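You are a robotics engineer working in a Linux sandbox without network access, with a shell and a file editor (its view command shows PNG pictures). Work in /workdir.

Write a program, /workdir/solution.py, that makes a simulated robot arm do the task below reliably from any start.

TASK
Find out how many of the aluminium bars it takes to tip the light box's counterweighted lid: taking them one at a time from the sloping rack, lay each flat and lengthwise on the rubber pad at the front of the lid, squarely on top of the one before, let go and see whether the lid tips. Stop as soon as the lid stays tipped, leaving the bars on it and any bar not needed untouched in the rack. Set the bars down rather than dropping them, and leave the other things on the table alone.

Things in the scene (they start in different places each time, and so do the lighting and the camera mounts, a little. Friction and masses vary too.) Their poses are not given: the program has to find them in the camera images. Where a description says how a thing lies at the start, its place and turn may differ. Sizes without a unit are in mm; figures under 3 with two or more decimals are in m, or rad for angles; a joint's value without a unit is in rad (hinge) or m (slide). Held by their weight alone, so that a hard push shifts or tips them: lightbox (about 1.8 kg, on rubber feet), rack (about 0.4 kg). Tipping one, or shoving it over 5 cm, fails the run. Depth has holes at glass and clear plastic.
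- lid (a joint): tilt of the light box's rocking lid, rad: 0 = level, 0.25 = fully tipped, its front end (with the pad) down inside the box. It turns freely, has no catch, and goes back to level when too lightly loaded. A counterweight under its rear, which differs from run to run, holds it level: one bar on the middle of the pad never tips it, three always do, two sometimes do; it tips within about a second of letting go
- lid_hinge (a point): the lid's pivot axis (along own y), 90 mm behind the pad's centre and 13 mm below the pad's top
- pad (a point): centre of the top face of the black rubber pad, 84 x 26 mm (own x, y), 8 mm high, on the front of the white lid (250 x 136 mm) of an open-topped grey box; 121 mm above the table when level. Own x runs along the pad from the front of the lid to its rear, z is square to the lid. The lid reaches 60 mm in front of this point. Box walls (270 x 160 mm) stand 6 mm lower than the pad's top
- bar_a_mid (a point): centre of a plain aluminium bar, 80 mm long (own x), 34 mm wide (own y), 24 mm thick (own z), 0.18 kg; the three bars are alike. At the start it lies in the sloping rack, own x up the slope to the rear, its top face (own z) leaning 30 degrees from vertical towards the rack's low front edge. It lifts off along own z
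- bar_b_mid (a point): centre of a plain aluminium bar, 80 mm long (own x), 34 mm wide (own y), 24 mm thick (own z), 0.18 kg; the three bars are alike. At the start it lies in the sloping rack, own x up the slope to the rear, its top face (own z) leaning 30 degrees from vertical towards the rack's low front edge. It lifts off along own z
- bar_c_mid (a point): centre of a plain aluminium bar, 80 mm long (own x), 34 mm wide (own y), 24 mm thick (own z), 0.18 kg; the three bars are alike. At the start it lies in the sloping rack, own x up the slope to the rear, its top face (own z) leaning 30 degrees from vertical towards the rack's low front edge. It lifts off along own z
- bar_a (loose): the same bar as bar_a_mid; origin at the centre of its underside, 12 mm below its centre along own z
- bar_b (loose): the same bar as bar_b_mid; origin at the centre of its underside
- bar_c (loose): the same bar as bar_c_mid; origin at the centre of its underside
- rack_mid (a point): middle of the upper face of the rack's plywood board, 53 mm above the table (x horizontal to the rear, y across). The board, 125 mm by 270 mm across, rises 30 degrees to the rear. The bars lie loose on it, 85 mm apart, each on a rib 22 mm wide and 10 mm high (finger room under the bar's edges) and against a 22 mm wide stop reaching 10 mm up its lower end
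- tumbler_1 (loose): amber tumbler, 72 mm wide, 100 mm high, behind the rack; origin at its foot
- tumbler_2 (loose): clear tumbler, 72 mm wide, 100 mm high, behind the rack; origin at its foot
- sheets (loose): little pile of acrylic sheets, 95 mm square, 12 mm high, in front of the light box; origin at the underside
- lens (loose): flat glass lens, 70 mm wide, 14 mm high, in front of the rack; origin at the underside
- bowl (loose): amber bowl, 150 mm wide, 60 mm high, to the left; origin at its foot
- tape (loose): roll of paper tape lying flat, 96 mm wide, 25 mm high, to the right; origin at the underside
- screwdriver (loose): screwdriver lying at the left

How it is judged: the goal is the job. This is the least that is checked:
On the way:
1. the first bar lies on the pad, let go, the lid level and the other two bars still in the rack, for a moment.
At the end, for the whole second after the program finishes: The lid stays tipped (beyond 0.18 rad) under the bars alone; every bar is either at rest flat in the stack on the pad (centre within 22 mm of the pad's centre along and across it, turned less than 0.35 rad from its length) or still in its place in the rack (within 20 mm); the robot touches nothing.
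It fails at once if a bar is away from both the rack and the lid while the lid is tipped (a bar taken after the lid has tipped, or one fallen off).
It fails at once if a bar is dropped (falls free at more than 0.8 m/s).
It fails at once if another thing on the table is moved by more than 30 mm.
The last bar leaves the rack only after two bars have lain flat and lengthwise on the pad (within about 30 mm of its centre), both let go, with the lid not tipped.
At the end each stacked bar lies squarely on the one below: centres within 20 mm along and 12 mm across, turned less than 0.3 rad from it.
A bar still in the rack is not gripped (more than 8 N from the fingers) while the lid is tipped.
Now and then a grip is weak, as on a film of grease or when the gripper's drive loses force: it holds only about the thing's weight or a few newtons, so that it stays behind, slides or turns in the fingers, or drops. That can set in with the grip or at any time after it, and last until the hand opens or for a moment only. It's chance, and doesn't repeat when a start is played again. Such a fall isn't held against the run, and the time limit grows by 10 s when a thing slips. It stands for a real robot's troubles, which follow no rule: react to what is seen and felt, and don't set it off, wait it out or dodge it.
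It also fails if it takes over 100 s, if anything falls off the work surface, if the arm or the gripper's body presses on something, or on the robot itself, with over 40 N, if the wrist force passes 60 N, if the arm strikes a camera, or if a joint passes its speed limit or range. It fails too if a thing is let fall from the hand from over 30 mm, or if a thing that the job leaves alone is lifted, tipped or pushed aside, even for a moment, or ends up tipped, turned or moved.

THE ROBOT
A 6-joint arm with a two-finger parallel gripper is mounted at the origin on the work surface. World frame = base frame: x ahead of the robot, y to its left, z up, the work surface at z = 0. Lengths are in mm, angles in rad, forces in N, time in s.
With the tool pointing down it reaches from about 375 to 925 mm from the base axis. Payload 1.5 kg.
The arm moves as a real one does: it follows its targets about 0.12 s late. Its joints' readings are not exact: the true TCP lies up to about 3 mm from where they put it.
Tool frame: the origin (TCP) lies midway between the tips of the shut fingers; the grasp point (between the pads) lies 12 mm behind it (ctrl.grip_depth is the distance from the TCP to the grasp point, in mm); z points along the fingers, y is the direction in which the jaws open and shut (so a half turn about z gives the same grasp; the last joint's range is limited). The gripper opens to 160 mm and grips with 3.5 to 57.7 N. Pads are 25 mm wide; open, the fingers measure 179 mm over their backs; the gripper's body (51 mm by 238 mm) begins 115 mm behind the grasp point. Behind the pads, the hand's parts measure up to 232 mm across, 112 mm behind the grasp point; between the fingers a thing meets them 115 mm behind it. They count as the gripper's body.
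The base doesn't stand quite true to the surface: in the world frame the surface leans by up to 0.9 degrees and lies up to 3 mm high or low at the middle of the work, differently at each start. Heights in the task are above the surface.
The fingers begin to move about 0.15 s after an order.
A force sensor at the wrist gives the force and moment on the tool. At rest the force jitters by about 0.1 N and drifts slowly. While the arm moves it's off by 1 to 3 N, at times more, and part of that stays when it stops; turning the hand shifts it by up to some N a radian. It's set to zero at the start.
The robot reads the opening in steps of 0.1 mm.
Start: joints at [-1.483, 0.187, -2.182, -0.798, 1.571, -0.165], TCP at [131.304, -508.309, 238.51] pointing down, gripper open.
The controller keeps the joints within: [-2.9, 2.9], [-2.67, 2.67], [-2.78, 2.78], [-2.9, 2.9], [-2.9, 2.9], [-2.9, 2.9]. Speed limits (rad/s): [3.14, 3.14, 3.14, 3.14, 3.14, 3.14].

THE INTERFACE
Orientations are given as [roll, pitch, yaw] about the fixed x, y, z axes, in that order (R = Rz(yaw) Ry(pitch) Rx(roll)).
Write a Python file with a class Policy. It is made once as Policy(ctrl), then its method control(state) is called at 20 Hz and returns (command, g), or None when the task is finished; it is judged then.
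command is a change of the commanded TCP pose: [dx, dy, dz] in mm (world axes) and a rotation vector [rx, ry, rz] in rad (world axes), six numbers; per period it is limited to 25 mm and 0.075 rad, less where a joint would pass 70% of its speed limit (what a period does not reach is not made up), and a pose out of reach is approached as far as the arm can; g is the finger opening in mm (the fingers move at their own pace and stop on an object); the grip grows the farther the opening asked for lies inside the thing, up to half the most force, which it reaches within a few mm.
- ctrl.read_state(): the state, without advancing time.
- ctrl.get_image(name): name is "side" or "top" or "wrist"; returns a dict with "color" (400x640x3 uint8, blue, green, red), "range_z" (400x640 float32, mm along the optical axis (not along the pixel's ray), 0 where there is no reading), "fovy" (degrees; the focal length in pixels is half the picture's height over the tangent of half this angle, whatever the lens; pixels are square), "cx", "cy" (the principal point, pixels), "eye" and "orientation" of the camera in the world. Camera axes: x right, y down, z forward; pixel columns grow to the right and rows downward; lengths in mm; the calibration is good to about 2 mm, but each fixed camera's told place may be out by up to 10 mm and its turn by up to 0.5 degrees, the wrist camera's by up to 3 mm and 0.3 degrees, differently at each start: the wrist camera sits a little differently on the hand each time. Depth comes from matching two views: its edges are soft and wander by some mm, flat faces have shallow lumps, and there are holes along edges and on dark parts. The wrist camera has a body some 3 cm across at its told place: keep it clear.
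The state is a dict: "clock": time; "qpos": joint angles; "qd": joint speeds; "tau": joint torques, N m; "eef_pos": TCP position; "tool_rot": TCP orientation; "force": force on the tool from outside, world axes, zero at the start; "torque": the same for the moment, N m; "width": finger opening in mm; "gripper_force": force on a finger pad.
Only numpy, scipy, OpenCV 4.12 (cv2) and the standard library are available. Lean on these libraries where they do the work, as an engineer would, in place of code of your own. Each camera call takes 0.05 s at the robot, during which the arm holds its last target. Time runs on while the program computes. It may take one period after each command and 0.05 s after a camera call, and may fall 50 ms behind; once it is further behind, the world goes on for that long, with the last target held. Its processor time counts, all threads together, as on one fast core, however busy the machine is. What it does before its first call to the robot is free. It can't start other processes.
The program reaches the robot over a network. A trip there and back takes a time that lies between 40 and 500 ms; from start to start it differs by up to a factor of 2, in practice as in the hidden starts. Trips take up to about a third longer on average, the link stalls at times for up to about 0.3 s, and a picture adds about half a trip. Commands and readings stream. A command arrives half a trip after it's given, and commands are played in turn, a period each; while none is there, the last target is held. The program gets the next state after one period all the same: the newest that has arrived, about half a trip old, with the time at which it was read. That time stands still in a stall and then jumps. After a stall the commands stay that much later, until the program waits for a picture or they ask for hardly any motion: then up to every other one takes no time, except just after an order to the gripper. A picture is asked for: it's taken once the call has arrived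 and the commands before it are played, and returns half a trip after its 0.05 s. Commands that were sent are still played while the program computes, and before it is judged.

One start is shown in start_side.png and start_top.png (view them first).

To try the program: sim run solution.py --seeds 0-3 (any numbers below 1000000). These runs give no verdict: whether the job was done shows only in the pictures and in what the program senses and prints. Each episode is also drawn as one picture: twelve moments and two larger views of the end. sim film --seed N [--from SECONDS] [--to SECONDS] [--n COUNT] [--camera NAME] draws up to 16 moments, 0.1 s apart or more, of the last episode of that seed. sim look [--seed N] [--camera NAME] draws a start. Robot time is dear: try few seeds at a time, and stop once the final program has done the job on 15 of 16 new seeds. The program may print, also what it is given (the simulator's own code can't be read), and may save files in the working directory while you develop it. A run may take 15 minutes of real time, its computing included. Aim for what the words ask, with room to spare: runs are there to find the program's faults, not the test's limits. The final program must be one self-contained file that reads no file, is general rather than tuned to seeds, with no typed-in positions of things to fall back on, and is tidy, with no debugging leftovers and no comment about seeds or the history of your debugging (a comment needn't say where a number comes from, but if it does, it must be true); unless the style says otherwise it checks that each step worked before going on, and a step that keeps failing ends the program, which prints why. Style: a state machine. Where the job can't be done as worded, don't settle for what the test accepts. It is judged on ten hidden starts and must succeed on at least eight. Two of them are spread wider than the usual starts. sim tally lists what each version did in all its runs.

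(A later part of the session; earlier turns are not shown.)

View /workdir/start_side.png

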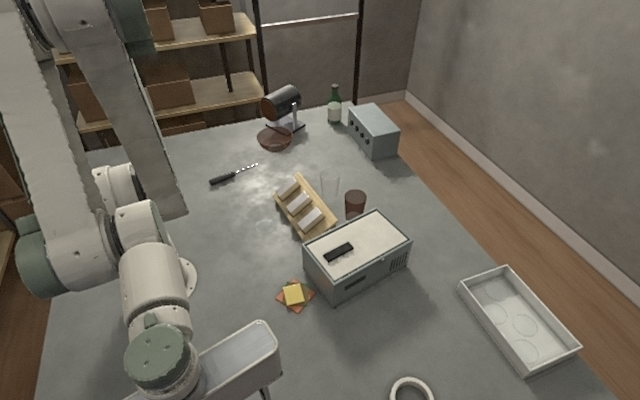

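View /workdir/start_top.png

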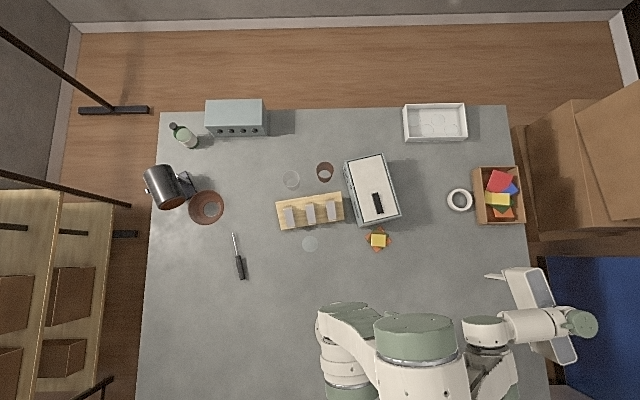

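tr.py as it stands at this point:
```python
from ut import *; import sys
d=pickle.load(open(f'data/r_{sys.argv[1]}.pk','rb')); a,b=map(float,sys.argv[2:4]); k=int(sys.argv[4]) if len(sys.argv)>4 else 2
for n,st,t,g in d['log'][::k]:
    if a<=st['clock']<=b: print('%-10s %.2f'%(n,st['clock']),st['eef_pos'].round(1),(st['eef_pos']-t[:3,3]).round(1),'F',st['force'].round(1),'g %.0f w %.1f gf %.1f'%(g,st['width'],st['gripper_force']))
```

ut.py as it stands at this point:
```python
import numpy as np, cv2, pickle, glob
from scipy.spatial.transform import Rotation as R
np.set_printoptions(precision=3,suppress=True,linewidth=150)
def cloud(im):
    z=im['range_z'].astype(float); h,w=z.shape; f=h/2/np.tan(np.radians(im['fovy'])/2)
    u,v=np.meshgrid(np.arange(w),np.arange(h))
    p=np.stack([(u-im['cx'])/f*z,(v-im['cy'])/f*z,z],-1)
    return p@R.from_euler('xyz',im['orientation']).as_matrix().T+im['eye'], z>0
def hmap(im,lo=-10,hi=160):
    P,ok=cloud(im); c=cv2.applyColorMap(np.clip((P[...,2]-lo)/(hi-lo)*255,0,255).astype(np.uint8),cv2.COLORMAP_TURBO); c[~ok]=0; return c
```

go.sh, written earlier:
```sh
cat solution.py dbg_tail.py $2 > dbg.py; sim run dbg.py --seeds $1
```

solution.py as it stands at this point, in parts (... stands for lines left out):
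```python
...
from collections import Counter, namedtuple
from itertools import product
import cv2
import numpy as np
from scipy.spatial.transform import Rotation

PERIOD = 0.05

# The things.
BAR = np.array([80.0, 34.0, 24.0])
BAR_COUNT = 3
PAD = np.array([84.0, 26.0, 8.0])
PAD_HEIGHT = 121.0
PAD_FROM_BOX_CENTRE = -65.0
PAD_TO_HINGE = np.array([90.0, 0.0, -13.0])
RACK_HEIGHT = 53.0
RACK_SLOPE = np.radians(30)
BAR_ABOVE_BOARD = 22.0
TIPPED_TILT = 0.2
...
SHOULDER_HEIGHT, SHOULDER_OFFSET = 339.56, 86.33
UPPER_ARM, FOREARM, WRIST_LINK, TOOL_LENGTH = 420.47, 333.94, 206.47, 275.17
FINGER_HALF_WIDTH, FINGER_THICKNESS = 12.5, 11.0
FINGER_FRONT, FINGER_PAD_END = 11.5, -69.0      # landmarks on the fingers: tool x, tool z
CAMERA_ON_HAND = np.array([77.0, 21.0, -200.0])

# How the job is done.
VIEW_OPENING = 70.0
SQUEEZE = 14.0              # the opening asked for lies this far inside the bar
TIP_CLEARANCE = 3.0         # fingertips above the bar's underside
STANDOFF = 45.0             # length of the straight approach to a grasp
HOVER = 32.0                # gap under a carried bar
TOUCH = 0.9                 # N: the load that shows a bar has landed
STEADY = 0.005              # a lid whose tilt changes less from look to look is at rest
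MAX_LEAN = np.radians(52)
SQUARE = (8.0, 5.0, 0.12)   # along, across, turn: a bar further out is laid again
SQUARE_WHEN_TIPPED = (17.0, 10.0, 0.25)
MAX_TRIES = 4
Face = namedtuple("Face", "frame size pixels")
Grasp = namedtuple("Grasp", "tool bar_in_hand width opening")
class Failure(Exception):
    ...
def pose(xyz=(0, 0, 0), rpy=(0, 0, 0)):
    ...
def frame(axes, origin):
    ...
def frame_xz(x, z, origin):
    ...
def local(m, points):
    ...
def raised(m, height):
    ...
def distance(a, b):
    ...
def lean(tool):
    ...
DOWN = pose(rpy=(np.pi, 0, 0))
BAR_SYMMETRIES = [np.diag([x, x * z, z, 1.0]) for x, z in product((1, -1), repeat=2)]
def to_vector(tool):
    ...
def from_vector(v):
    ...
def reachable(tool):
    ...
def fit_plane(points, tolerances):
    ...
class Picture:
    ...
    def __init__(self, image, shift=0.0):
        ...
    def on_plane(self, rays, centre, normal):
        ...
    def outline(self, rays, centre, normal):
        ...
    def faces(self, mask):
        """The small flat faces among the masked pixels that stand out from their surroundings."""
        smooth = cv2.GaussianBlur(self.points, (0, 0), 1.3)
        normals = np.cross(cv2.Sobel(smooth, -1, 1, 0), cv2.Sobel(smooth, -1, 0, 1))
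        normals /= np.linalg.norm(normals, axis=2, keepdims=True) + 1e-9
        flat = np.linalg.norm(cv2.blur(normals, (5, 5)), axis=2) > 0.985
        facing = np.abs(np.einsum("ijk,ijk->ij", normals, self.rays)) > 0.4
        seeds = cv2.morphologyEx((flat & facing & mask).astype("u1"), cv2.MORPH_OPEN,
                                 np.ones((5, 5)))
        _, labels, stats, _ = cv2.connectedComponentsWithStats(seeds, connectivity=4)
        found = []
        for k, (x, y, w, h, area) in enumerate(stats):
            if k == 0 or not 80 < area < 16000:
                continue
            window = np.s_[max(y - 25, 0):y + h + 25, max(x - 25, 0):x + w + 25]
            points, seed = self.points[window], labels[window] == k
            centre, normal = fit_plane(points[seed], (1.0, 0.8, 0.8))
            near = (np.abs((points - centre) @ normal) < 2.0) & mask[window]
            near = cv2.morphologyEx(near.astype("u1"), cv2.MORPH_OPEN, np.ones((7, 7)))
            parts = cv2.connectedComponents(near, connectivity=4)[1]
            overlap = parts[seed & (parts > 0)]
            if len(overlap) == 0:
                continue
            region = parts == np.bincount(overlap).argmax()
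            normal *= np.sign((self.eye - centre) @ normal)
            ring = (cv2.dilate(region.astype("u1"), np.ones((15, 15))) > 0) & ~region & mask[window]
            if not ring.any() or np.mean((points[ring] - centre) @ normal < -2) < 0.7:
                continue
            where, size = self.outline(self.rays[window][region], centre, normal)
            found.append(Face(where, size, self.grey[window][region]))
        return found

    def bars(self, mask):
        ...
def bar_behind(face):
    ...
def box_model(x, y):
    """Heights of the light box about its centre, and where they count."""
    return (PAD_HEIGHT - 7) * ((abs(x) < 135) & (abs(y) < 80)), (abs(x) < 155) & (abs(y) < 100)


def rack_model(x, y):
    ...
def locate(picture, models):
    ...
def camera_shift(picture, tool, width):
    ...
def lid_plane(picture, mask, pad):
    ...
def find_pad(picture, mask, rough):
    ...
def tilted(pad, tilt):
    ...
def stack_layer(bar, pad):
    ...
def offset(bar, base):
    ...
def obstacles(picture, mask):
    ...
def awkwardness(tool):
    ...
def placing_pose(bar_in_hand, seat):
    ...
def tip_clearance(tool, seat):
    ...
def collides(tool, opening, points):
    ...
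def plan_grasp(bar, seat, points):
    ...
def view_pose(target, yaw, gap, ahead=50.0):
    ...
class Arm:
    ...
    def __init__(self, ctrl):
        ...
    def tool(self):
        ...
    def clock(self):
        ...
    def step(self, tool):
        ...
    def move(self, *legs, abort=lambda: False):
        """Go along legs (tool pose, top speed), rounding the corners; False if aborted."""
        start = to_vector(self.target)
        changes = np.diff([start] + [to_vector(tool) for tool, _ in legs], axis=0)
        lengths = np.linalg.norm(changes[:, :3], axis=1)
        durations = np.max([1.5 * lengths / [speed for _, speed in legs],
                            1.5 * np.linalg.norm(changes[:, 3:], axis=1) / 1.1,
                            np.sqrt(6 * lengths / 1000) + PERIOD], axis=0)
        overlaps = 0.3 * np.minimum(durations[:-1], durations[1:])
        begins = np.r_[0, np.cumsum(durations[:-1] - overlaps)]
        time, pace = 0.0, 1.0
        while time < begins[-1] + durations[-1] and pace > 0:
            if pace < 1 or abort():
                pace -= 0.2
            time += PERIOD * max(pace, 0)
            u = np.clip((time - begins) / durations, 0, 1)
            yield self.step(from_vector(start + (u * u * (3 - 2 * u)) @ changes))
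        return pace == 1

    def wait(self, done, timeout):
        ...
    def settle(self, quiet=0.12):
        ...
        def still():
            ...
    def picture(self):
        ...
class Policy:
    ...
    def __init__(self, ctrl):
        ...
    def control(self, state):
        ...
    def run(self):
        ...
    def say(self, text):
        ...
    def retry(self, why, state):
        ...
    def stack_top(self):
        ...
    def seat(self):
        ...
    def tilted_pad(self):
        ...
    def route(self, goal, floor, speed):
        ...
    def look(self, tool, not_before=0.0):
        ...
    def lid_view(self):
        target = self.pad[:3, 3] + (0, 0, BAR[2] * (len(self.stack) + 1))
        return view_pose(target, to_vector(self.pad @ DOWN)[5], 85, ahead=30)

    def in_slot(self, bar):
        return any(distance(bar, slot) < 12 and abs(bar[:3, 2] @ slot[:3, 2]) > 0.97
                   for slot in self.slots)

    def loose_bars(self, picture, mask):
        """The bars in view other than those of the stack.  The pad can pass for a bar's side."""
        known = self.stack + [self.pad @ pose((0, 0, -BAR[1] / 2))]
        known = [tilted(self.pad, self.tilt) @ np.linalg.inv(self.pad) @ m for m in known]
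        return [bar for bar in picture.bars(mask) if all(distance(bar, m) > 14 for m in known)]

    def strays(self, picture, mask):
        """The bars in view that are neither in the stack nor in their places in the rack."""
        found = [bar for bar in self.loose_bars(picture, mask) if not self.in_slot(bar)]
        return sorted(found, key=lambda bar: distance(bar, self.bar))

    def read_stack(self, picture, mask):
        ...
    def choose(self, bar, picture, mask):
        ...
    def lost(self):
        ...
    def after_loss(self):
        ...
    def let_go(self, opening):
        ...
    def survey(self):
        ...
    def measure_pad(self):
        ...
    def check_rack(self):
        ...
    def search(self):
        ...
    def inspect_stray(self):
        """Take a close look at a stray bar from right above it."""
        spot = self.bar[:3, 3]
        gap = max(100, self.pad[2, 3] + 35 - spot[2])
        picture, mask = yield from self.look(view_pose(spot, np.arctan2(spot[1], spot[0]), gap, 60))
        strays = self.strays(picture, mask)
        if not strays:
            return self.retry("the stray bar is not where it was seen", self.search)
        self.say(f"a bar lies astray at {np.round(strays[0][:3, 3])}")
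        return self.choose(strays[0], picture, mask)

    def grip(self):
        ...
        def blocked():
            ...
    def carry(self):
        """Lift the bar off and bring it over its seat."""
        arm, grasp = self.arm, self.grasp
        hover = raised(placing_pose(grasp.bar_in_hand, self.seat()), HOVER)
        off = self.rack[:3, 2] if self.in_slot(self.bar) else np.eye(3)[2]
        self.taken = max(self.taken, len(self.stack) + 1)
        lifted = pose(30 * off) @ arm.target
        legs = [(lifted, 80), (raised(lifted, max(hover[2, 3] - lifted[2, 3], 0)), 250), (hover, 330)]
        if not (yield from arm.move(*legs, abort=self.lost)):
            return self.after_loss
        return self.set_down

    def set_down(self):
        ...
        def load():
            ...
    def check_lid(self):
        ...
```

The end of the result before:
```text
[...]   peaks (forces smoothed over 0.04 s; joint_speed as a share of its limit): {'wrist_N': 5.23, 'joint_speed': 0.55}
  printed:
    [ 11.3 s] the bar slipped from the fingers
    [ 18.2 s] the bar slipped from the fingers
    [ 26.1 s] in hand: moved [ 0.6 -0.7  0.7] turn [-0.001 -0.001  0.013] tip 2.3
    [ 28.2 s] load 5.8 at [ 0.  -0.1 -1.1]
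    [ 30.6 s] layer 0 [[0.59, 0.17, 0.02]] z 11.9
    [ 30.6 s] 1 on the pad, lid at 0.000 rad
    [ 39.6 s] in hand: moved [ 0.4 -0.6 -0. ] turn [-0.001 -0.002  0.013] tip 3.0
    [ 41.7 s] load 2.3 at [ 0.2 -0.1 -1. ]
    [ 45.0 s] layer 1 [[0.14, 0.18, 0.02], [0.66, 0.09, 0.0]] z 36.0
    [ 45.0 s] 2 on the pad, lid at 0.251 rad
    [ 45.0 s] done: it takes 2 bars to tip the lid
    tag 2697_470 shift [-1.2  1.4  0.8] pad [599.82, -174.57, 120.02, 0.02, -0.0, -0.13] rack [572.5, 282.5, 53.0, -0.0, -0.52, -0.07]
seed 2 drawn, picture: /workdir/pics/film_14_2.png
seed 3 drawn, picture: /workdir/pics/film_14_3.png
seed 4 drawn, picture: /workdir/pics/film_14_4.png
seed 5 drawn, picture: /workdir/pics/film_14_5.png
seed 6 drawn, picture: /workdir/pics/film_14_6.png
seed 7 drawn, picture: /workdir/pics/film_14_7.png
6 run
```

```bash
cd /workdir; python3 tr.py 2697_470 8.5 11.4 2; echo; python3 tr.py 2697_470 15.5 18 2; cat > js.py <<'E'
from ut import *; import glob
for f in sorted(glob.glob('data/r_*')):
    d=pickle.load(open(f,'rb')); L=d['log']; qd=np.array([l[1]['qd'] for l in L]); q=np.array([l[1]['qpos'] for l in L]); i,j=np.unravel_index(abs(qd).argmax(),qd.shape); k=q[:,2].argmin()
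    print(f,'max qd',qd[i,j].round(2),'joint',j,L[i][0],L[i][1]['clock'],'q3min',q[k,2].round(2),L[k][0],L[k][1]['clock'], 'gfmin',min([l[1]['gripper_force'] for l in L if l[0]=='carry']))
E
python3 js.py; sim film --seed 7 --from 9 --to 12 --n 12 --camera wrist;  sim film --seed 3 --from 49.3 --to 50.8 --n 16 --camera side
```

```text
grip       8.55 [544.7 200.5  97.8] [-6.2  1.  17. ] F [-0.6  0.4  0.3] g 58 w 58.0 gf 0.0
grip       8.65 [547.2 200.2  90. ] [-5.9  0.7 15.4] F [-0.4  0.5  0. ] g 58 w 58.0 gf 0.0
grip       8.75 [549.9 199.8  82.4] [-4.8  0.5 12. ] F [-0.6  0.  -0.1] g 58 w 58.0 gf 0.0
grip       8.85 [552.2 199.5  75.9] [-2.9  0.2  6.9] F [-0.3  0.4 -0.4] g 58 w 58.0 gf 0.0
grip       8.95 [554.  199.3  71.1] [-1.2  0.   2.1] F [-0.5  0.2 -0.1] g 58 w 58.0 gf 0.0
grip       9.05 [554.9 199.2  68.8] [-0.3 -0.  -0.2] F [-0.4  0.5 -0.5] g 20 w 58.0 gf 0.0
grip       9.15 [555.3 199.4  69. ] [0.1 0.1 0.1] F [-0.5  0.3  0.1] g 20 w 58.0 gf 0.0
grip       9.25 [555.2 199.3  69. ] [ 0.   0.1 -0. ] F [-0.8  0.2 -0.3] g 20 w 56.5 gf 0.0
grip       9.35 [555.3 199.4  69. ] [0.1 0.1 0.1] F [-0.7  0.3 -0.1] g 20 w 40.8 gf 0.0
carry      9.45 [555.3 198.9  69.1] [ 1.4 -0.4 -2.1] F [-1.9 -0.6  0.9] g 20 w 33.9 gf 28.8
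carry      9.55 [555.3 199.   69.1] [ 4.5 -0.6 -7.5] F [-0.8 -0.6  0.4] g 20 w 33.9 gf 28.8
carry      9.65 [555.  199.3  70. ] [  8.1  -0.5 -13.2] F [-0.2 -0.1 -1. ] g 20 w 34.0 gf 7.1
carry      9.75 [552.7 199.4  74.5] [  9.5  -0.7 -15.2] F [ 0.2  0.8 -1.2] g 20 w 34.0 gf 6.4
carry      9.85 [548.8 199.7  81.3] [  8.1  -0.6 -17.1] F [ 0.1  0.7 -0.8] g 20 w 33.9 gf 6.4
carry      9.95 [545.  199.9  88.5] [  4.8  -0.4 -19.7] F [-0.4 -0.3  0.4] g 20 w 25.3 gf 0.0
carry      10.05 [541.4 200.1  95.3] [  1.2  -0.2 -19.2] F [-0.8  0.3 -1. ] g 20 w 20.7 gf 0.0
carry      10.15 [540.4 200.4 105.3] [  0.1   0.1 -10.5] F [-0.9 -0.1 -0.3] g 20 w 20.1 gf 0.0
after_loss 10.25 [541.  200.6 114. ] [ 0.8  0.3 -1.7] F [-0.6  0.5  0.5] g 58 w 20.0 gf 0.0
after_loss 10.35 [541.2 200.7 117.3] [1.  0.4 1.5] F [-0.5  0.3  0.5] g 58 w 20.0 gf 0.0
after_loss 10.45 [540.3 200.4 116. ] [0.1 0.1 0.2] F [-0.7  0.2 -0.4] g 58 w 20.0 gf 0.0
after_loss 10.55 [540.2 200.4 115.7] [-0.   0.1 -0.1] F [-0.7  0.2  0. ] g 58 w 28.2 gf 0.0
after_loss 10.65 [540.2 200.4 115.5] [-0.1  0.1 -0.3] F [-0.5  0.5 -0. ] g 58 w 46.9 gf 0.0
after_loss 10.75 [540.1 200.4 115.4] [ 1.2 -0.1 -3.8] F [-0.6  0.4 -0.1] g 58 w 56.6 gf 0.0
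after_loss 10.85 [540.1 200.3 115.4] [  4.3  -0.3 -12.3] F [-0.5  0.5 -0. ] g 58 w 57.9 gf 0.0
after_loss 10.95 [538.8 199.9 115.9] [  6.9  -1.  -22.7] F [-0.1  0.1 -1.7] g 58 w 58.0 gf 0.0
after_loss 11.05 [536.2 200.2 122.9] [  8.1  -1.  -26.1] F [-0.4  0.6 -0.9] g 58 w 58.0 gf 0.0
after_loss 11.15 [533.  200.8 134.4] [  7.6  -0.6 -21.9] F [-0.8  0.3 -0.4] g 58 w 58.0 gf 0.0
after_loss 11.25 [529.5 201.3 146. ] [  4.6  -0.2 -12. ] F [-1.3  0.1  0.5] g 58 w 58.0 gf 0.0
check_rack 11.35 [526.7 201.7 155.5] [ 1.8  0.3 -5.6] F [-0.9  0.1  0.8] g 70 w 58.0 gf 0.0
check_rack 11.37 [526.4 201.8 156.6] [  1.5   0.3 -11. ] F [-1.1  0.4  0.4] g 70 w 58.0 gf 0.0
check_rack 11.37 [526.4 201.8 156.6] [  1.7  -0.4 -16.9] F [-1.1  0.4  0.4] g 70 w 58.0 gf 0.0

grip       15.56 [547.7 200.6  89.8] [-6.2  0.3 17.6] F [-0.9  0.1  0.1] g 58 w 58.0 gf 0.0
grip       15.66 [550.2 200.4  82. ] [-4.8  0.2 12.7] F [-1.  -0.3  0. ] g 58 w 58.0 gf 0.0
grip       15.76 [552.4 200.3  75.3] [-2.7  0.   6.4] F [-0.5  0.2 -0.5] g 58 w 58.0 gf 0.0
grip       15.86 [554.  200.2  70.6] [-1.1 -0.1  1.7] F [-0.5  0.6 -0.2] g 58 w 58.0 gf 0.0
grip       15.96 [554.8 200.2  68.6] [-0.3 -0.1 -0.3] F [-0.6  0.  -0.2] g 20 w 58.0 gf 0.0
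grip       16.06 [555.2 200.4  69. ] [0.1 0.1 0.1] F [-0.7 -0.1  0.4] g 20 w 58.0 gf 0.0
grip       16.16 [555.1 200.3  68.9] [ 0.  0. -0.] F [-0.9  0.1 -0.1] g 20 w 56.5 gf 0.0
grip       16.26 [555.2 200.3  68.9] [ 0.1  0.1 -0. ] F [-0.6  0.3 -0.1] g 20 w 40.8 gf 0.0
carry      16.36 [555.3 199.9  68.9] [ 1.4 -0.4 -2.1] F [-0.9 -0.7  0.3] g 20 w 33.9 gf 28.8
carry      16.46 [555.3 199.9  68.9] [ 4.5 -0.6 -7.5] F [-0.6 -0.8 -0.3] g 20 w 33.9 gf 28.8
carry      16.56 [554.9 200.4  69.8] [  8.   -0.4 -13.3] F [ 0.3  0.1 -1.9] g 20 w 33.9 gf 13.8
carry      16.66 [552.5 200.3  74.3] [  9.4  -0.8 -15.4] F [ 0.7  0.6 -1.2] g 20 w 33.9 gf 13.4
carry      16.76 [548.7 200.5  81.1] [  8.1  -0.8 -17.2] F [ 0.2  0.5 -2. ] g 20 w 33.8 gf 13.4
carry      16.86 [545.  200.8  88.5] [  4.9  -0.4 -19.6] F [-0.7  0.5 -0.1] g 20 w 25.1 gf 0.0
carry      16.96 [541.4 201.2  95.3] [  1.2  -0.1 -19.1] F [-1.   0.  -0.5] g 20 w 20.6 gf 0.0
carry      17.06 [540.3 201.5 105.3] [  0.2   0.2 -10.4] F [-0.6  0.4 -0.1] g 20 w 20.1 gf 0.0
after_loss 17.16 [540.9 201.7 114. ] [ 0.8  0.4 -1.7] F [-0.6 -0.4  1.4] g 58 w 20.0 gf 0.0
after_loss 17.26 [541.1 201.7 117.2] [1.  0.4 1.5] F [-0.3  0.2  0.7] g 58 w 20.0 gf 0.0
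after_loss 17.36 [540.3 201.4 116. ] [0.1 0.1 0.3] F [-0.9  0.1 -0.5] g 58 w 20.0 gf 0.0
after_loss 17.46 [540.1 201.4 115.6] [-0.   0.1 -0.1] F [-0.7  0.1 -0.6] g 58 w 28.2 gf 0.0
after_loss 17.56 [540.1 201.4 115.4] [-0.1  0.1 -0.3] F [-0.7  0.3 -0.3] g 58 w 46.9 gf 0.0
after_loss 17.66 [540.1 201.3 115.4] [ 1.2  0.  -3.8] F [-0.5  0.2 -0.4] g 58 w 56.6 gf 0.0
after_loss 17.76 [540.1 201.4 115.4] [  4.3  -0.1 -12.3] F [-0.6  0.4 -0.1] g 58 w 57.9 gf 0.0
after_loss 17.86 [538.7 200.9 115.8] [  6.9  -0.8 -22.7] F [-0.6  0.  -1.8] g 58 w 58.0 gf 0.0
after_loss 17.96 [536.1 201.1 122.8] [  8.1  -0.7 -26.1] F [ 0.4  0.1 -0.8] g 58 w 58.0 gf 0.0
data/r_2697_470.pk max qd -1.71 joint 3 grip 33.75 q3min -2.43 check_rack 18.5083 gfmin 0.0
data/r_2926_416.pk max qd -2.0 joint 3 grip 22.4083 q3min -2.4 survey 1.6917 gfmin 28.644307851791382
data/r_3004_523.pk max qd -2.14 joint 3 grip 21.2 q3min -2.61 carry 11.6833 gfmin 28.312004506587982
data/r_3007_465.pk max qd -1.57 joint 3 grip 19.8167 q3min -2.35 carry 10.7583 gfmin 28.79287898540497
data/r_3034_653.pk max qd 1.38 joint 3 carry 12.225 q3min -2.67 carry 11.275 gfmin 28.74902755022049
data/r_3057_456.pk max qd -2.19 joint 3 grip 20.6833 q3min -2.63 carry 10.85 gfmin 28.73039335012436
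data/r_3095_858.pk max qd -1.58 joint 3 grip 20.0417 q3min -2.32 carry 10.8417 gfmin 28.788092136383057
data/r_3229_583.pk max qd -2.02 joint 3 grip 19.3083 q3min -2.52 carry 22.9083 gfmin 28.565612733364105
picture: /workdir/pics/part_0_7.png
picture: /workdir/pics/part_1_3.png
```

View /workdir/pics/part_0_7.png

View /workdir/pics/film_14_4.png

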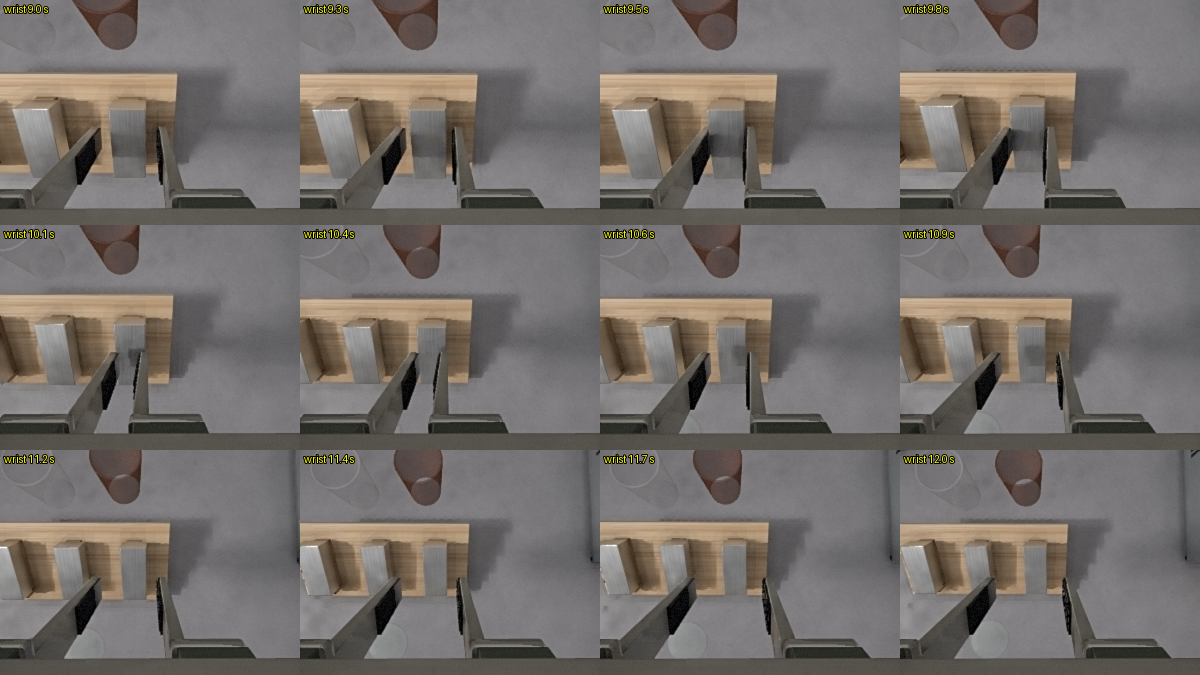

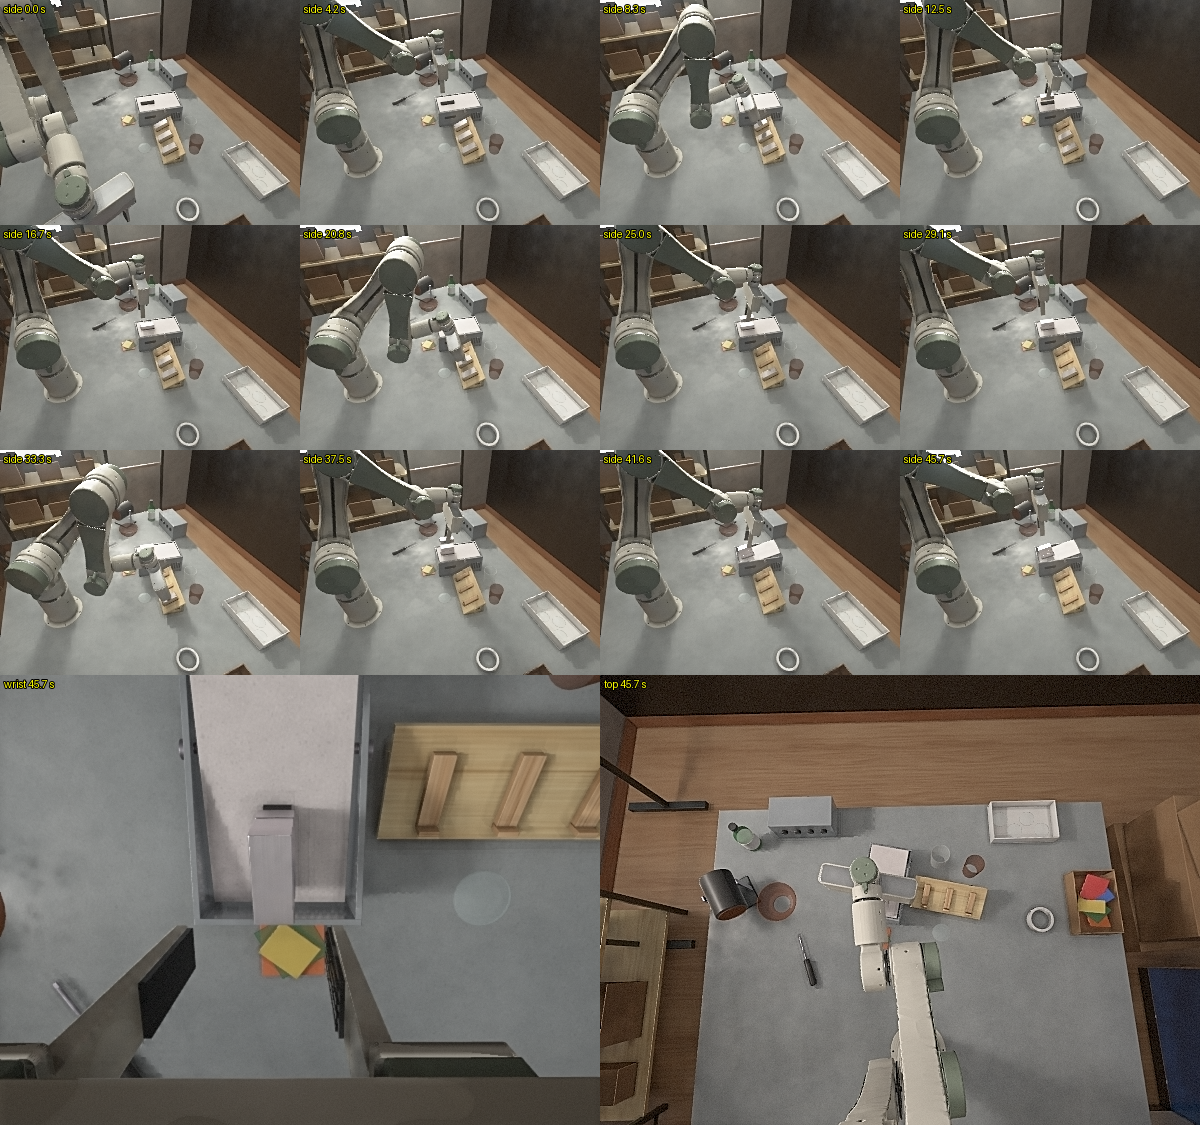

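```bash
cd /workdir; python3 - <<'E'
s=open('solution.py').read()
a='''                            1.5 * np.linalg.norm(changes[:, 3:], axis=1) / 1.1,
'''
assert a in s
s=s.replace(a,'''                            1.5 * np.linalg.norm(changes[:, 3:] / TURN_SPEED, axis=1),
''').replace('VIEW_OPENING = 70.0\n','TURN_SPEED = np.array([0.7, 0.55, 1.1])     # rad/s in roll, pitch and yaw\nVIEW_OPENING = 70.0\n')
open('solution.py','w').write(s)
E
cat > inj.py <<'E'

_P2=Policy
class Policy(_P2):
    """test harness: lets go of one bar on the way"""
    def __init__(s,c):
        super().__init__(c); s.left=None; rng=np.random.default_rng(); s.frac=rng.uniform(*FRAC); s.which=rng.choice(WHICH)
    def control(s,st):
        r=super().control(st)
        if r is None: return r
        if s.left is None and s.name() in('carry','set_down') and len(s.stack)==s.which:
            a=s.grasp.tool[:3,3]; b=s.pad[:3,3]; p=s.arm.target[:3,3]
            f=(p-a)[:2]@(b-a)[:2]/np.sum((b-a)[:2]**2)
            if f>s.frac and p[2]>a[2]+35: s.left=8; print('INJECT',st['clock'],round(s.frac,2),p.round())
        if s.left: s.left-=1; return r[0],42.0
        return r
E
(cat inj.py; echo "FRAC=(0.15,0.7);WHICH=[0,1]") > i1.py; sh go.sh 8-11 i1.py | grep -v -E "in hand|load|layer"
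```

```text
seed 8: ran (42.84 s, 0.81 s of it while the program computed)
  peaks (forces smoothed over 0.04 s; joint_speed as a share of its limit): {'wrist_N': 6.48, 'joint_speed': 0.38}
  printed:
    [ 18.1 s] 1 on the pad, lid at 0.000 rad
    INJECT 25.0917 0.21 [570. -19. 182.]
    [ 27.4 s] the bar slipped from the fingers
    [ 28.8 s] 1 on the pad, lid at -0.000 rad
    [ 33.3 s] a bar lies astray at [633.  -4.  46.]
    [ 33.3 s] no free grasp on the bar
    [ 36.0 s] a bar lies astray at [633.  -4.  46.]
    [ 36.0 s] no free grasp on the bar
    [ 38.6 s] a bar lies astray at [633.  -4.  46.]
    [ 38.6 s] no free grasp on the bar
    [ 41.3 s] a bar lies astray at [633.  -4.  46.]
    [ 41.3 s] giving up in inspect_stray: no free grasp on the bar, 4 times
    tag 3030_766 shift [-0.7  1.8  0.4] pad [481.04, 230.68, 120.96, -0.0, 0.01, 0.15] rack [617.5, -97.5, 53.0, -0.0, -0.52, -0.14]
seed 9: ran (28.86 s, 0.89 s of it while the program computed)
  peaks (forces smoothed over 0.04 s; joint_speed as a share of its limit): {'wrist_N': 2.37, 'joint_speed': 0.43}
  printed:
    INJECT 11.4833 0.46 [540.   9. 157.]
    [ 14.2 s] the bar slipped from the fingers
    [ 15.6 s] 0 on the pad, lid at 0.000 rad
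    [ 19.6 s] a bar lies astray at [522. 132.  46.]
    [ 19.6 s] no free grasp on the bar
    [ 22.2 s] a bar lies astray at [522. 132.  45.]
    [ 22.2 s] no free grasp on the bar
    [ 24.7 s] a bar lies astray at [523. 132.  45.]
    [ 24.7 s] no free grasp on the bar
    [ 27.3 s] a bar lies astray at [523. 132.  45.]
    [ 27.3 s] giving up in inspect_stray: no free grasp on the bar, 4 times
    tag 3262_665 shift [-1.3 -0.6  0.5] pad [582.07, -104.73, 119.97, -0.0, 0.01, 0.14] rack [507.5, 217.5, 53.0, -0.0, -0.52, 0.35]
seed 10: ran (47.51 s, 0.75 s of it while the program computed)
  peaks (forces smoothed over 0.04 s; joint_speed as a share of its limit): {'wrist_N': 5.72, 'joint_speed': 0.46}
  printed:
    [ 18.7 s] 1 on the pad, lid at -0.000 rad
    INJECT 26.0667 0.43 [515. -28. 184.]
    [ 28.3 s] the bar slipped from the fingers
    [ 29.8 s] 1 on the pad, lid at 0.000 rad
    [ 34.9 s] a bar lies astray at [550.  35.  12.]
    [ 46.1 s] 2 on the pad, lid at 0.250 rad
    [ 46.1 s] done: it takes 2 bars to tip the lid
    tag 3058_464 shift [ 0.5  2.7 -2. ] pad [565.12, 169.08, 122.31, 0.01, 0.01, -0.17] rack [502.5, -182.5, 53.0, -0.0, -0.52, -0.07]
seed 11: ran (26.32 s, 0.52 s of it while the program computed)
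  peaks (forces smoothed over 0.04 s; joint_speed as a share of its limit): {'wrist_N': 2.41, 'joint_speed': 0.36}
  printed:
    INJECT 11.4917 0.52 [508.  41. 155.]
    [ 13.4 s] the bar slipped from the fingers
    [ 14.8 s] 0 on the pad, lid at 0.001 rad
    [ 18.1 s] a bar lies astray at [ 590. -140.   46.]
    [ 18.1 s] no free grasp on the bar
    [ 20.3 s] a bar lies astray at [ 590. -140.   46.]
    [ 20.3 s] no free grasp on the bar
    [ 22.6 s] a bar lies astray at [ 590. -140.   45.]
    [ 22.6 s] no free grasp on the bar
    [ 24.8 s] a bar lies astray at [ 590. -140.   45.]
    [ 24.8 s] giving up in inspect_stray: no free grasp on the bar, 4 times
    tag 2985_701 shift [ 0.8 -0.2 -0.9] pad [452.82, 194.2, 117.48, -0.01, -0.0, -0.23] rack [532.5, -207.5, 53.0, -0.0, -0.52, -0.63]
seed 8 drawn, picture: /workdir/pics/film_18_8.png
seed 9 drawn, picture: /workdir/pics/film_18_9.png
seed 10 drawn, picture: /workdir/pics/film_18_10.png
seed 11 drawn, picture: /workdir/pics/film_18_11.png
4 run
```

```bash
cd /workdir; cat > pv.py <<'E'
from ut import *; import sys, solution as S
rows=[]
for tag in sys.argv[2:]:
    d=pickle.load(open(f'data/r_{tag}.pk','rb'))
    n,s,im,st=[p for p in d['pics'] if p[1]==sys.argv[1]][-1]
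    rows.append(np.hstack([im['color'],hmap(im,-5,130)]))
    tool=S.pose(st['eef_pos'],st['tool_rot']); p=S.Picture(im,tool[:3,:3]@d['shift']); m=p.valid&(S.local(tool,p.points)[...,2]>12)
    print(tag,[(f.size.round(),f.frame[:3,3].round(),f.frame[:3,2].round(2)) for f in p.faces(m) if f.size[0]<100])
cv2.imwrite('m.png',np.vstack(rows))
E
python3 pv.py inspect_stray 3030_766 3262_665 2985_701 3058_464
```

View /workdir/m.png

```text
3030_766 [(array([82., 22.]), array([624.,  -3.,  61.]), array([-0.49,  0.07,  0.87])), (array([82., 22.]), array([611., -87.,  61.]), array([-0.49,  0.08,  0.87])), (array([80., 28.]), array([ 595., -155.,   74.]), array([0.15, 0.99, 0.01])), (array([80., 34.]), array([ 587., -170.,   83.]), array([-0.49,  0.07,  0.87])), (array([21., 17.]), array([583., 160., 104.]), array([ 0.17, -0.98, -0.05])), (array([79., 33.]), array([525.,  40.,  24.]), array([0.01, 0.  , 1.  ]))]
3262_665 [(array([83., 22.]), array([515., 129.,  60.]), array([-0.45, -0.19,  0.87])), (array([80., 27.]), array([455., 269.,  73.]), array([ 0.35, -0.94, -0.01])), (array([79., 34.]), array([474., 207.,  82.]), array([-0.46, -0.18,  0.87])), (array([80., 35.]), array([445., 282.,  82.]), array([-0.47, -0.16,  0.87])), (array([62., 50.]), array([435., -87.,  12.]), array([0.01, 0.01, 1.  ])), (array([65., 15.]), array([284., 374.,  21.]), array([ 0.12, -0.65,  0.75])), (array([44., 16.]), array([265., 374.,  24.]), array([-0.  , -0.27,  0.96]))]
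2985_701 [(array([83., 22.]), array([ 583., -135.,   60.]), array([-0.41,  0.29,  0.86])), (array([79., 35.]), array([ 525., -200.,   82.]), array([-0.42,  0.29,  0.86])), (array([78., 27.]), array([ 492., -259.,   74.]), array([0.56, 0.83, 0.  ])), (array([80., 35.]), array([ 478., -268.,   82.]), array([-0.42,  0.28,  0.87])), (array([21., 17.]), array([522.,  91., 101.]), array([-0.27, -0.96, -0.07]))]
3058_464 [(array([77., 33.]), array([551.,  35.,  24.]), array([ 0.01, -0.01,  1.  ])), (array([83., 23.]), array([ 502., -101.,   61.]), array([-0.48,  0.07,  0.87])), (array([84., 25.]), array([ 494., -185.,   60.]), array([-0.49,  0.03,  0.87])), (array([62., 25.]), array([ 474., -250.,   68.]), array([0.08, 1.  , 0.06])), (array([53., 24.]), array([ 457., -255.,   71.]), array([-0.49,  0.06,  0.87]))]
```

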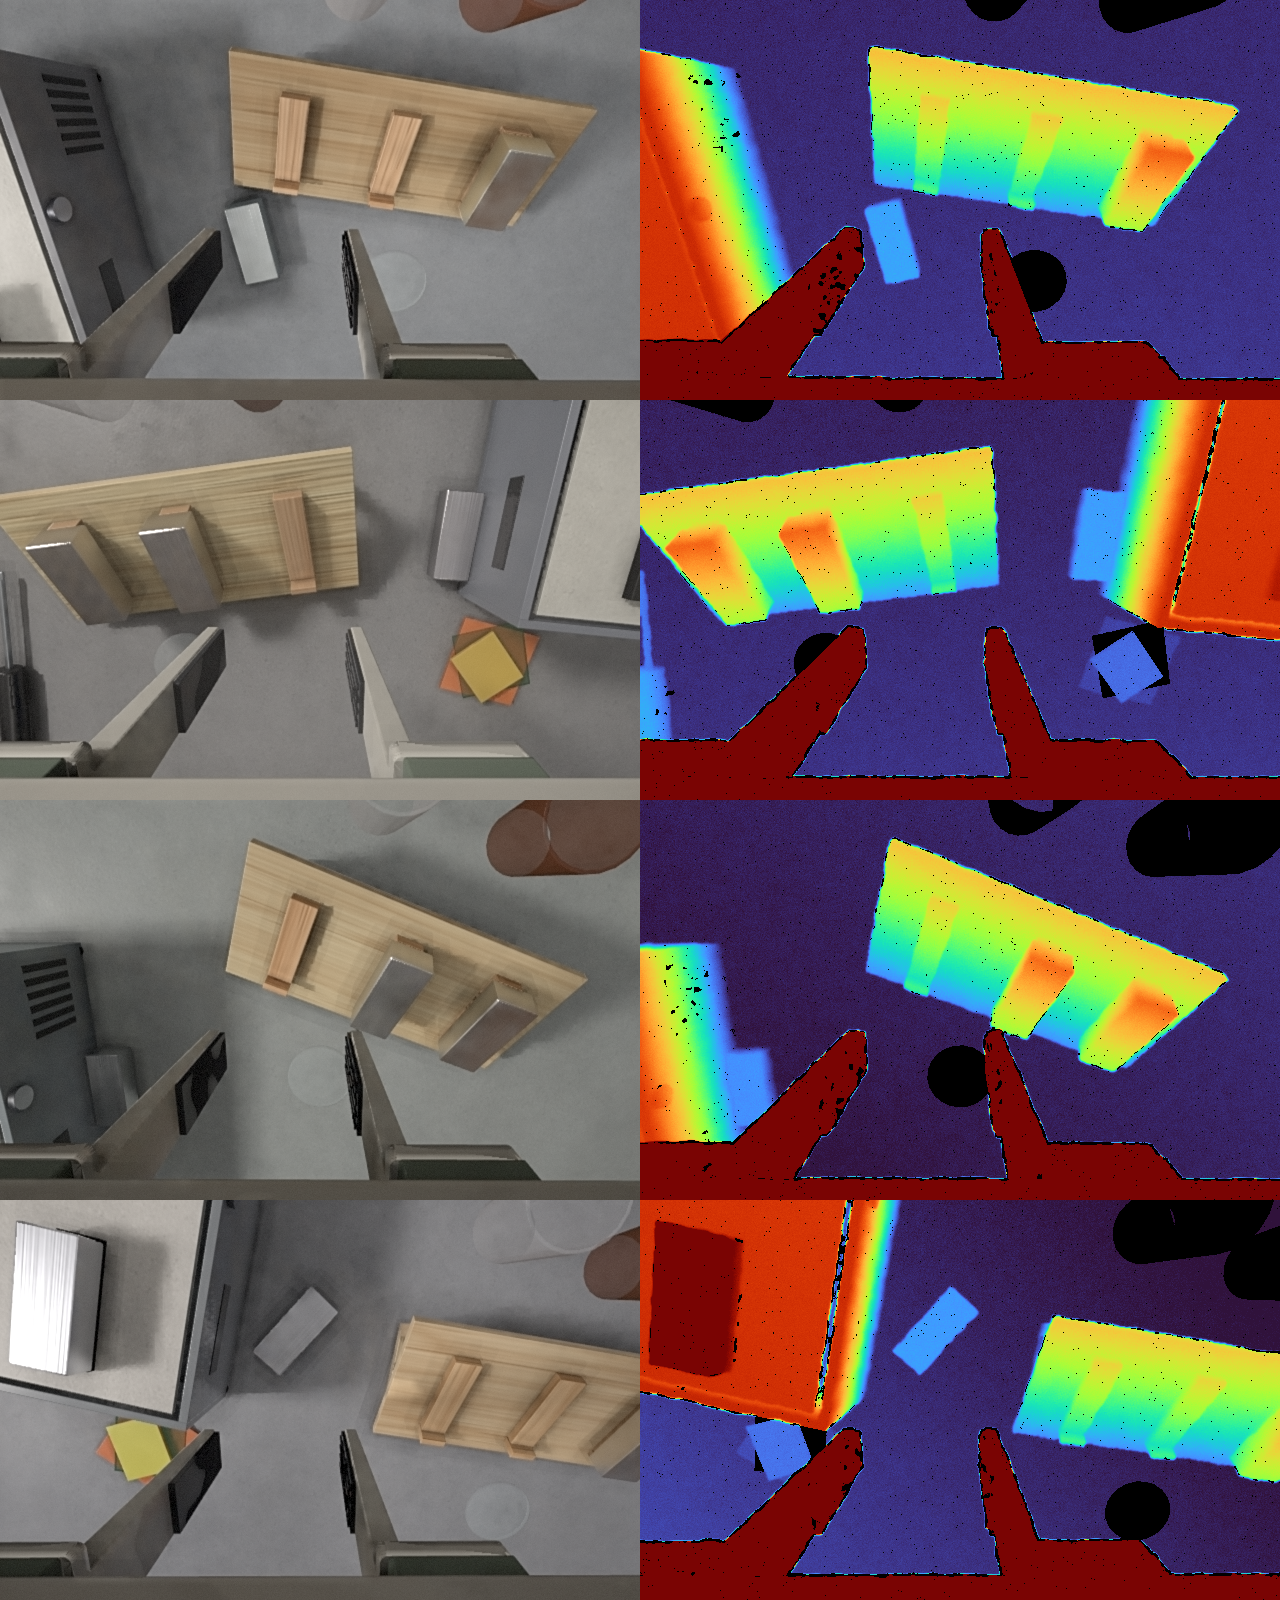

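```bash
cd /workdir; python3 - <<'E'
s=open('solution.py').read()
def rep(a,b):
    global s
    assert s.count(a)==1,(s.count(a),a); s=s.replace(a,b)
rep('@ normal < -2) < 0.7:','@ normal < -2) < 0.5:')
rep('''        """The bars in view that are neither in the stack nor in their places in the rack."""
        found = [bar for bar in self.loose_bars(picture, mask) if not self.in_slot(bar)]
''','''        """The bars in view that are neither in the stack nor in their places in the rack."""
        found = [bar for bar in self.loose_bars(picture, mask)
                 if not self.in_slot(bar) and not self.is_rib(bar) and bar[2, 3] > 0]
''')
rep('''    def loose_bars(''','''    def is_rib(self, bar):
        """An empty slot's rib passes for the side of a bar that lies sunk in the board."""
        return any((np.abs(local(slot, bar[:3, 3]) - (0, 0, -29)) < (20, 12, 8)).all()
                   for slot in self.slots)

    def off_the_box(self, point):
        """The horizontal direction away from the box for a point close beside it, else zero."""
        own = local(self.pad, point)[:2] + (PAD_FROM_BOX_CENTRE, 0)
        out = own - np.clip(own, -BOX / 2, BOX / 2)
        gap = np.linalg.norm(out)
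        return self.pad[:3, :2] @ out / gap if 0 < gap < 60 else np.zeros(3)

    def loose_bars(''')
rep('PAD = np.array','BOX = np.array([270.0, 160.0])\nPAD = np.array')
rep('''        spot = self.bar[:3, 3]
''','''        spot = self.bar[:3, 3] + 40 * self.off_the_box(self.bar[:3, 3])
''')
rep('''        off = self.rack[:3, 2] if self.in_slot(self.bar) else np.eye(3)[2]
''','''        off = (self.rack[:3, 2] if self.in_slot(self.bar)
               else (0, 0, 1) + 0.45 * self.off_the_box(self.bar[:3, 3]))
''')
rep('''    return (PAD_HEIGHT - 7) * ((abs(x) < 135) & (abs(y) < 80)), (abs(x) < 155) & (abs(y) < 100)''','''    outside = np.maximum(abs(x) - BOX[0] / 2, abs(y) - BOX[1] / 2)
    return (PAD_HEIGHT - 7) * (outside < 0), outside < 20''')
open('solution.py','w').write(s)
E
cat > off2.py <<'E'
from ut import *; import sys, solution as S, time
class C:
    def read_state(s): return dict(eef_pos=np.zeros(3),tool_rot=np.zeros(3),width=70,clock=0)
for tag in sys.argv[1:]:
    d=pickle.load(open(f'data/r_{tag}.pk','rb')); P=S.Policy(C()); P.pad=d['pad']; P.rack=d['rack']; P.slots=d['slots']; P.bar=P.pad
    for n,s,im,st in d['pics'][2:]:
        if s in('set_down',): continue
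        tool=S.pose(st['eef_pos'],st['tool_rot']); p=S.Picture(im,tool[:3,:3]@d['shift']); m=p.valid&(S.local(tool,p.points)[...,2]>12)
        out=[]
        for b in P.strays(p,m):
            t=time.time(); g=S.plan_grasp(b,P.seat(),S.obstacles(p,m))
            out.append((b[:3,3].round().tolist(),b[2,:3].round(1).tolist(),g and (S.to_vector(g.tool)[3:].round(2).tolist(),float(g.opening)),round(time.time()-t,2)))
        print(tag,s,st['clock'],out)
E
OMP_NUM_THREADS=1 python3 off2.py 3030_766 3262_665 2985_701 3058_464
```

```text
3030_766 check_rack 7.5667 []
3030_766 check_lid 18.0833 [([480.0, 230.0, 133.0], [0.0, 0.0, 1.0], ([-0.0, 0.01, 0.19], 58.0), 0.02)]
3030_766 check_rack 20.4333 []
3030_766 check_lid 28.8333 [([479.0, 231.0, 133.0], [0.0, 0.0, 1.0], ([-0.0, 0.01, 0.18], 58.0), 0.02), ([524.0, 41.0, 11.0], [-0.0, 0.0, 1.0], ([0.02, 0.01, 0.2], 58.0), 0.02)]
3030_766 check_rack 31.2333 []
3030_766 inspect_stray 33.2833 [([526.0, 40.0, 12.0], [0.0, 0.0, 1.0], ([-0.0, 0.01, 0.21], 58.0), 0.02)]
3030_766 search 34.625 [([526.0, 40.0, 12.0], [0.0, -0.0, 1.0], ([0.0, 0.01, 0.21], 58.0), 0.02)]
3030_766 inspect_stray 35.9667 [([525.0, 40.0, 12.0], [0.0, 0.0, 1.0], ([-0.0, 0.01, 0.2], 58.0), 0.02)]
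3030_766 search 37.3 [([526.0, 40.0, 12.0], [0.0, -0.0, 1.0], ([0.0, 0.01, 0.18], 58.0), 0.02)]
3030_766 inspect_stray 38.6333 [([525.0, 40.0, 12.0], [0.0, 0.0, 1.0], ([-0.0, 0.01, 0.19], 58.0), 0.02)]
3030_766 search 40.0083 [([526.0, 40.0, 12.0], [0.0, -0.0, 1.0], ([0.0, 0.01, 0.21], 58.0), 0.02)]
3030_766 inspect_stray 41.3 [([525.0, 40.0, 12.0], [0.0, 0.0, 1.0], ([-0.0, 0.01, 0.21], 58.0), 0.02)]
3262_665 check_rack 6.5667 []
3262_665 check_lid 15.6417 []
3262_665 check_rack 17.775 [([552.0, -7.0, 10.0], [-0.0, -1.0, 0.0], ([-0.02, -0.69, -1.42], 104.0), 0.02)]
3262_665 inspect_stray 19.575 []
3262_665 search 20.8167 []
3262_665 inspect_stray 22.1583 []
3262_665 search 23.45 [([553.0, -12.0, 10.0], [0.0, 0.0, 1.0], ([-0.01, -0.0, -1.41], 104.0), 0.05)]
3262_665 inspect_stray 24.675 [([553.0, -12.0, 11.0], [0.0, 0.0, 1.0], ([-0.01, -0.01, -1.42], 104.0), 0.05)]
3262_665 search 25.9917 [([554.0, -12.0, 10.0], [0.0, 0.0, 1.0], ([-0.01, -0.0, -1.38], 104.0), 0.05)]
3262_665 inspect_stray 27.275 []
2985_701 check_rack 6.6417 []
2985_701 check_lid 14.7917 []
2985_701 check_rack 16.8 []
2985_701 inspect_stray 18.1083 []
2985_701 search 19.2167 [([452.0, -281.0, 60.0], [0.0, 0.5, -0.8], ([0.05, -0.39, -0.61], 104.0), 0.02)]
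2985_701 inspect_stray 20.3167 []
2985_701 search 21.4833 []
2985_701 inspect_stray 22.6 []
2985_701 search 23.7583 [([451.0, -280.0, 59.0], [0.1, 0.7, -0.7], ([0.11, -0.39, -0.63], 104.0), 0.02)]
2985_701 inspect_stray 24.8083 []
3058_464 check_rack 8.05 []
3058_464 check_lid 18.6583 [([566.0, 170.0, 134.0], [0.0, -0.0, 1.0], ([0.01, 0.01, -0.18], 58.0), 0.02)]
3058_464 check_rack 21.1167 []
3058_464 check_lid 29.775 [([565.0, 170.0, 134.0], [0.0, -0.0, 1.0], ([0.01, 0.01, -0.18], 58.0), 0.02), ([551.0, 36.0, 11.0], [0.0, -0.0, 1.0], ([0.01, 0.02, -0.68], 58.0), 0.02)]
3058_464 check_rack 32.2667 [([550.0, 35.0, 14.0], [0.0, 0.0, 1.0], ([-0.0, 0.02, -0.67], 58.0), 0.02)]
3058_464 inspect_stray 34.9167 [([564.0, 170.0, 135.0], [0.0, -0.0, 1.0], ([0.0, 0.01, -0.17], 58.0), 0.02), ([550.0, 35.0, 12.0], [0.0, 0.0, 1.0], ([-0.0, 0.02, -0.7], 58.0), 0.02)]
3058_464 check_lid 45.0333 [([558.0, 172.0, 135.0], [-0.2, -0.0, 1.0], ([0.0, -0.15, -0.15], 58.0), 0.02)]
3058_464 check_lid 46.0833 [([557.0, 172.0, 135.0], [-0.2, -0.0, 1.0], ([0.01, -0.15, -0.17], 58.0), 0.02)]
```

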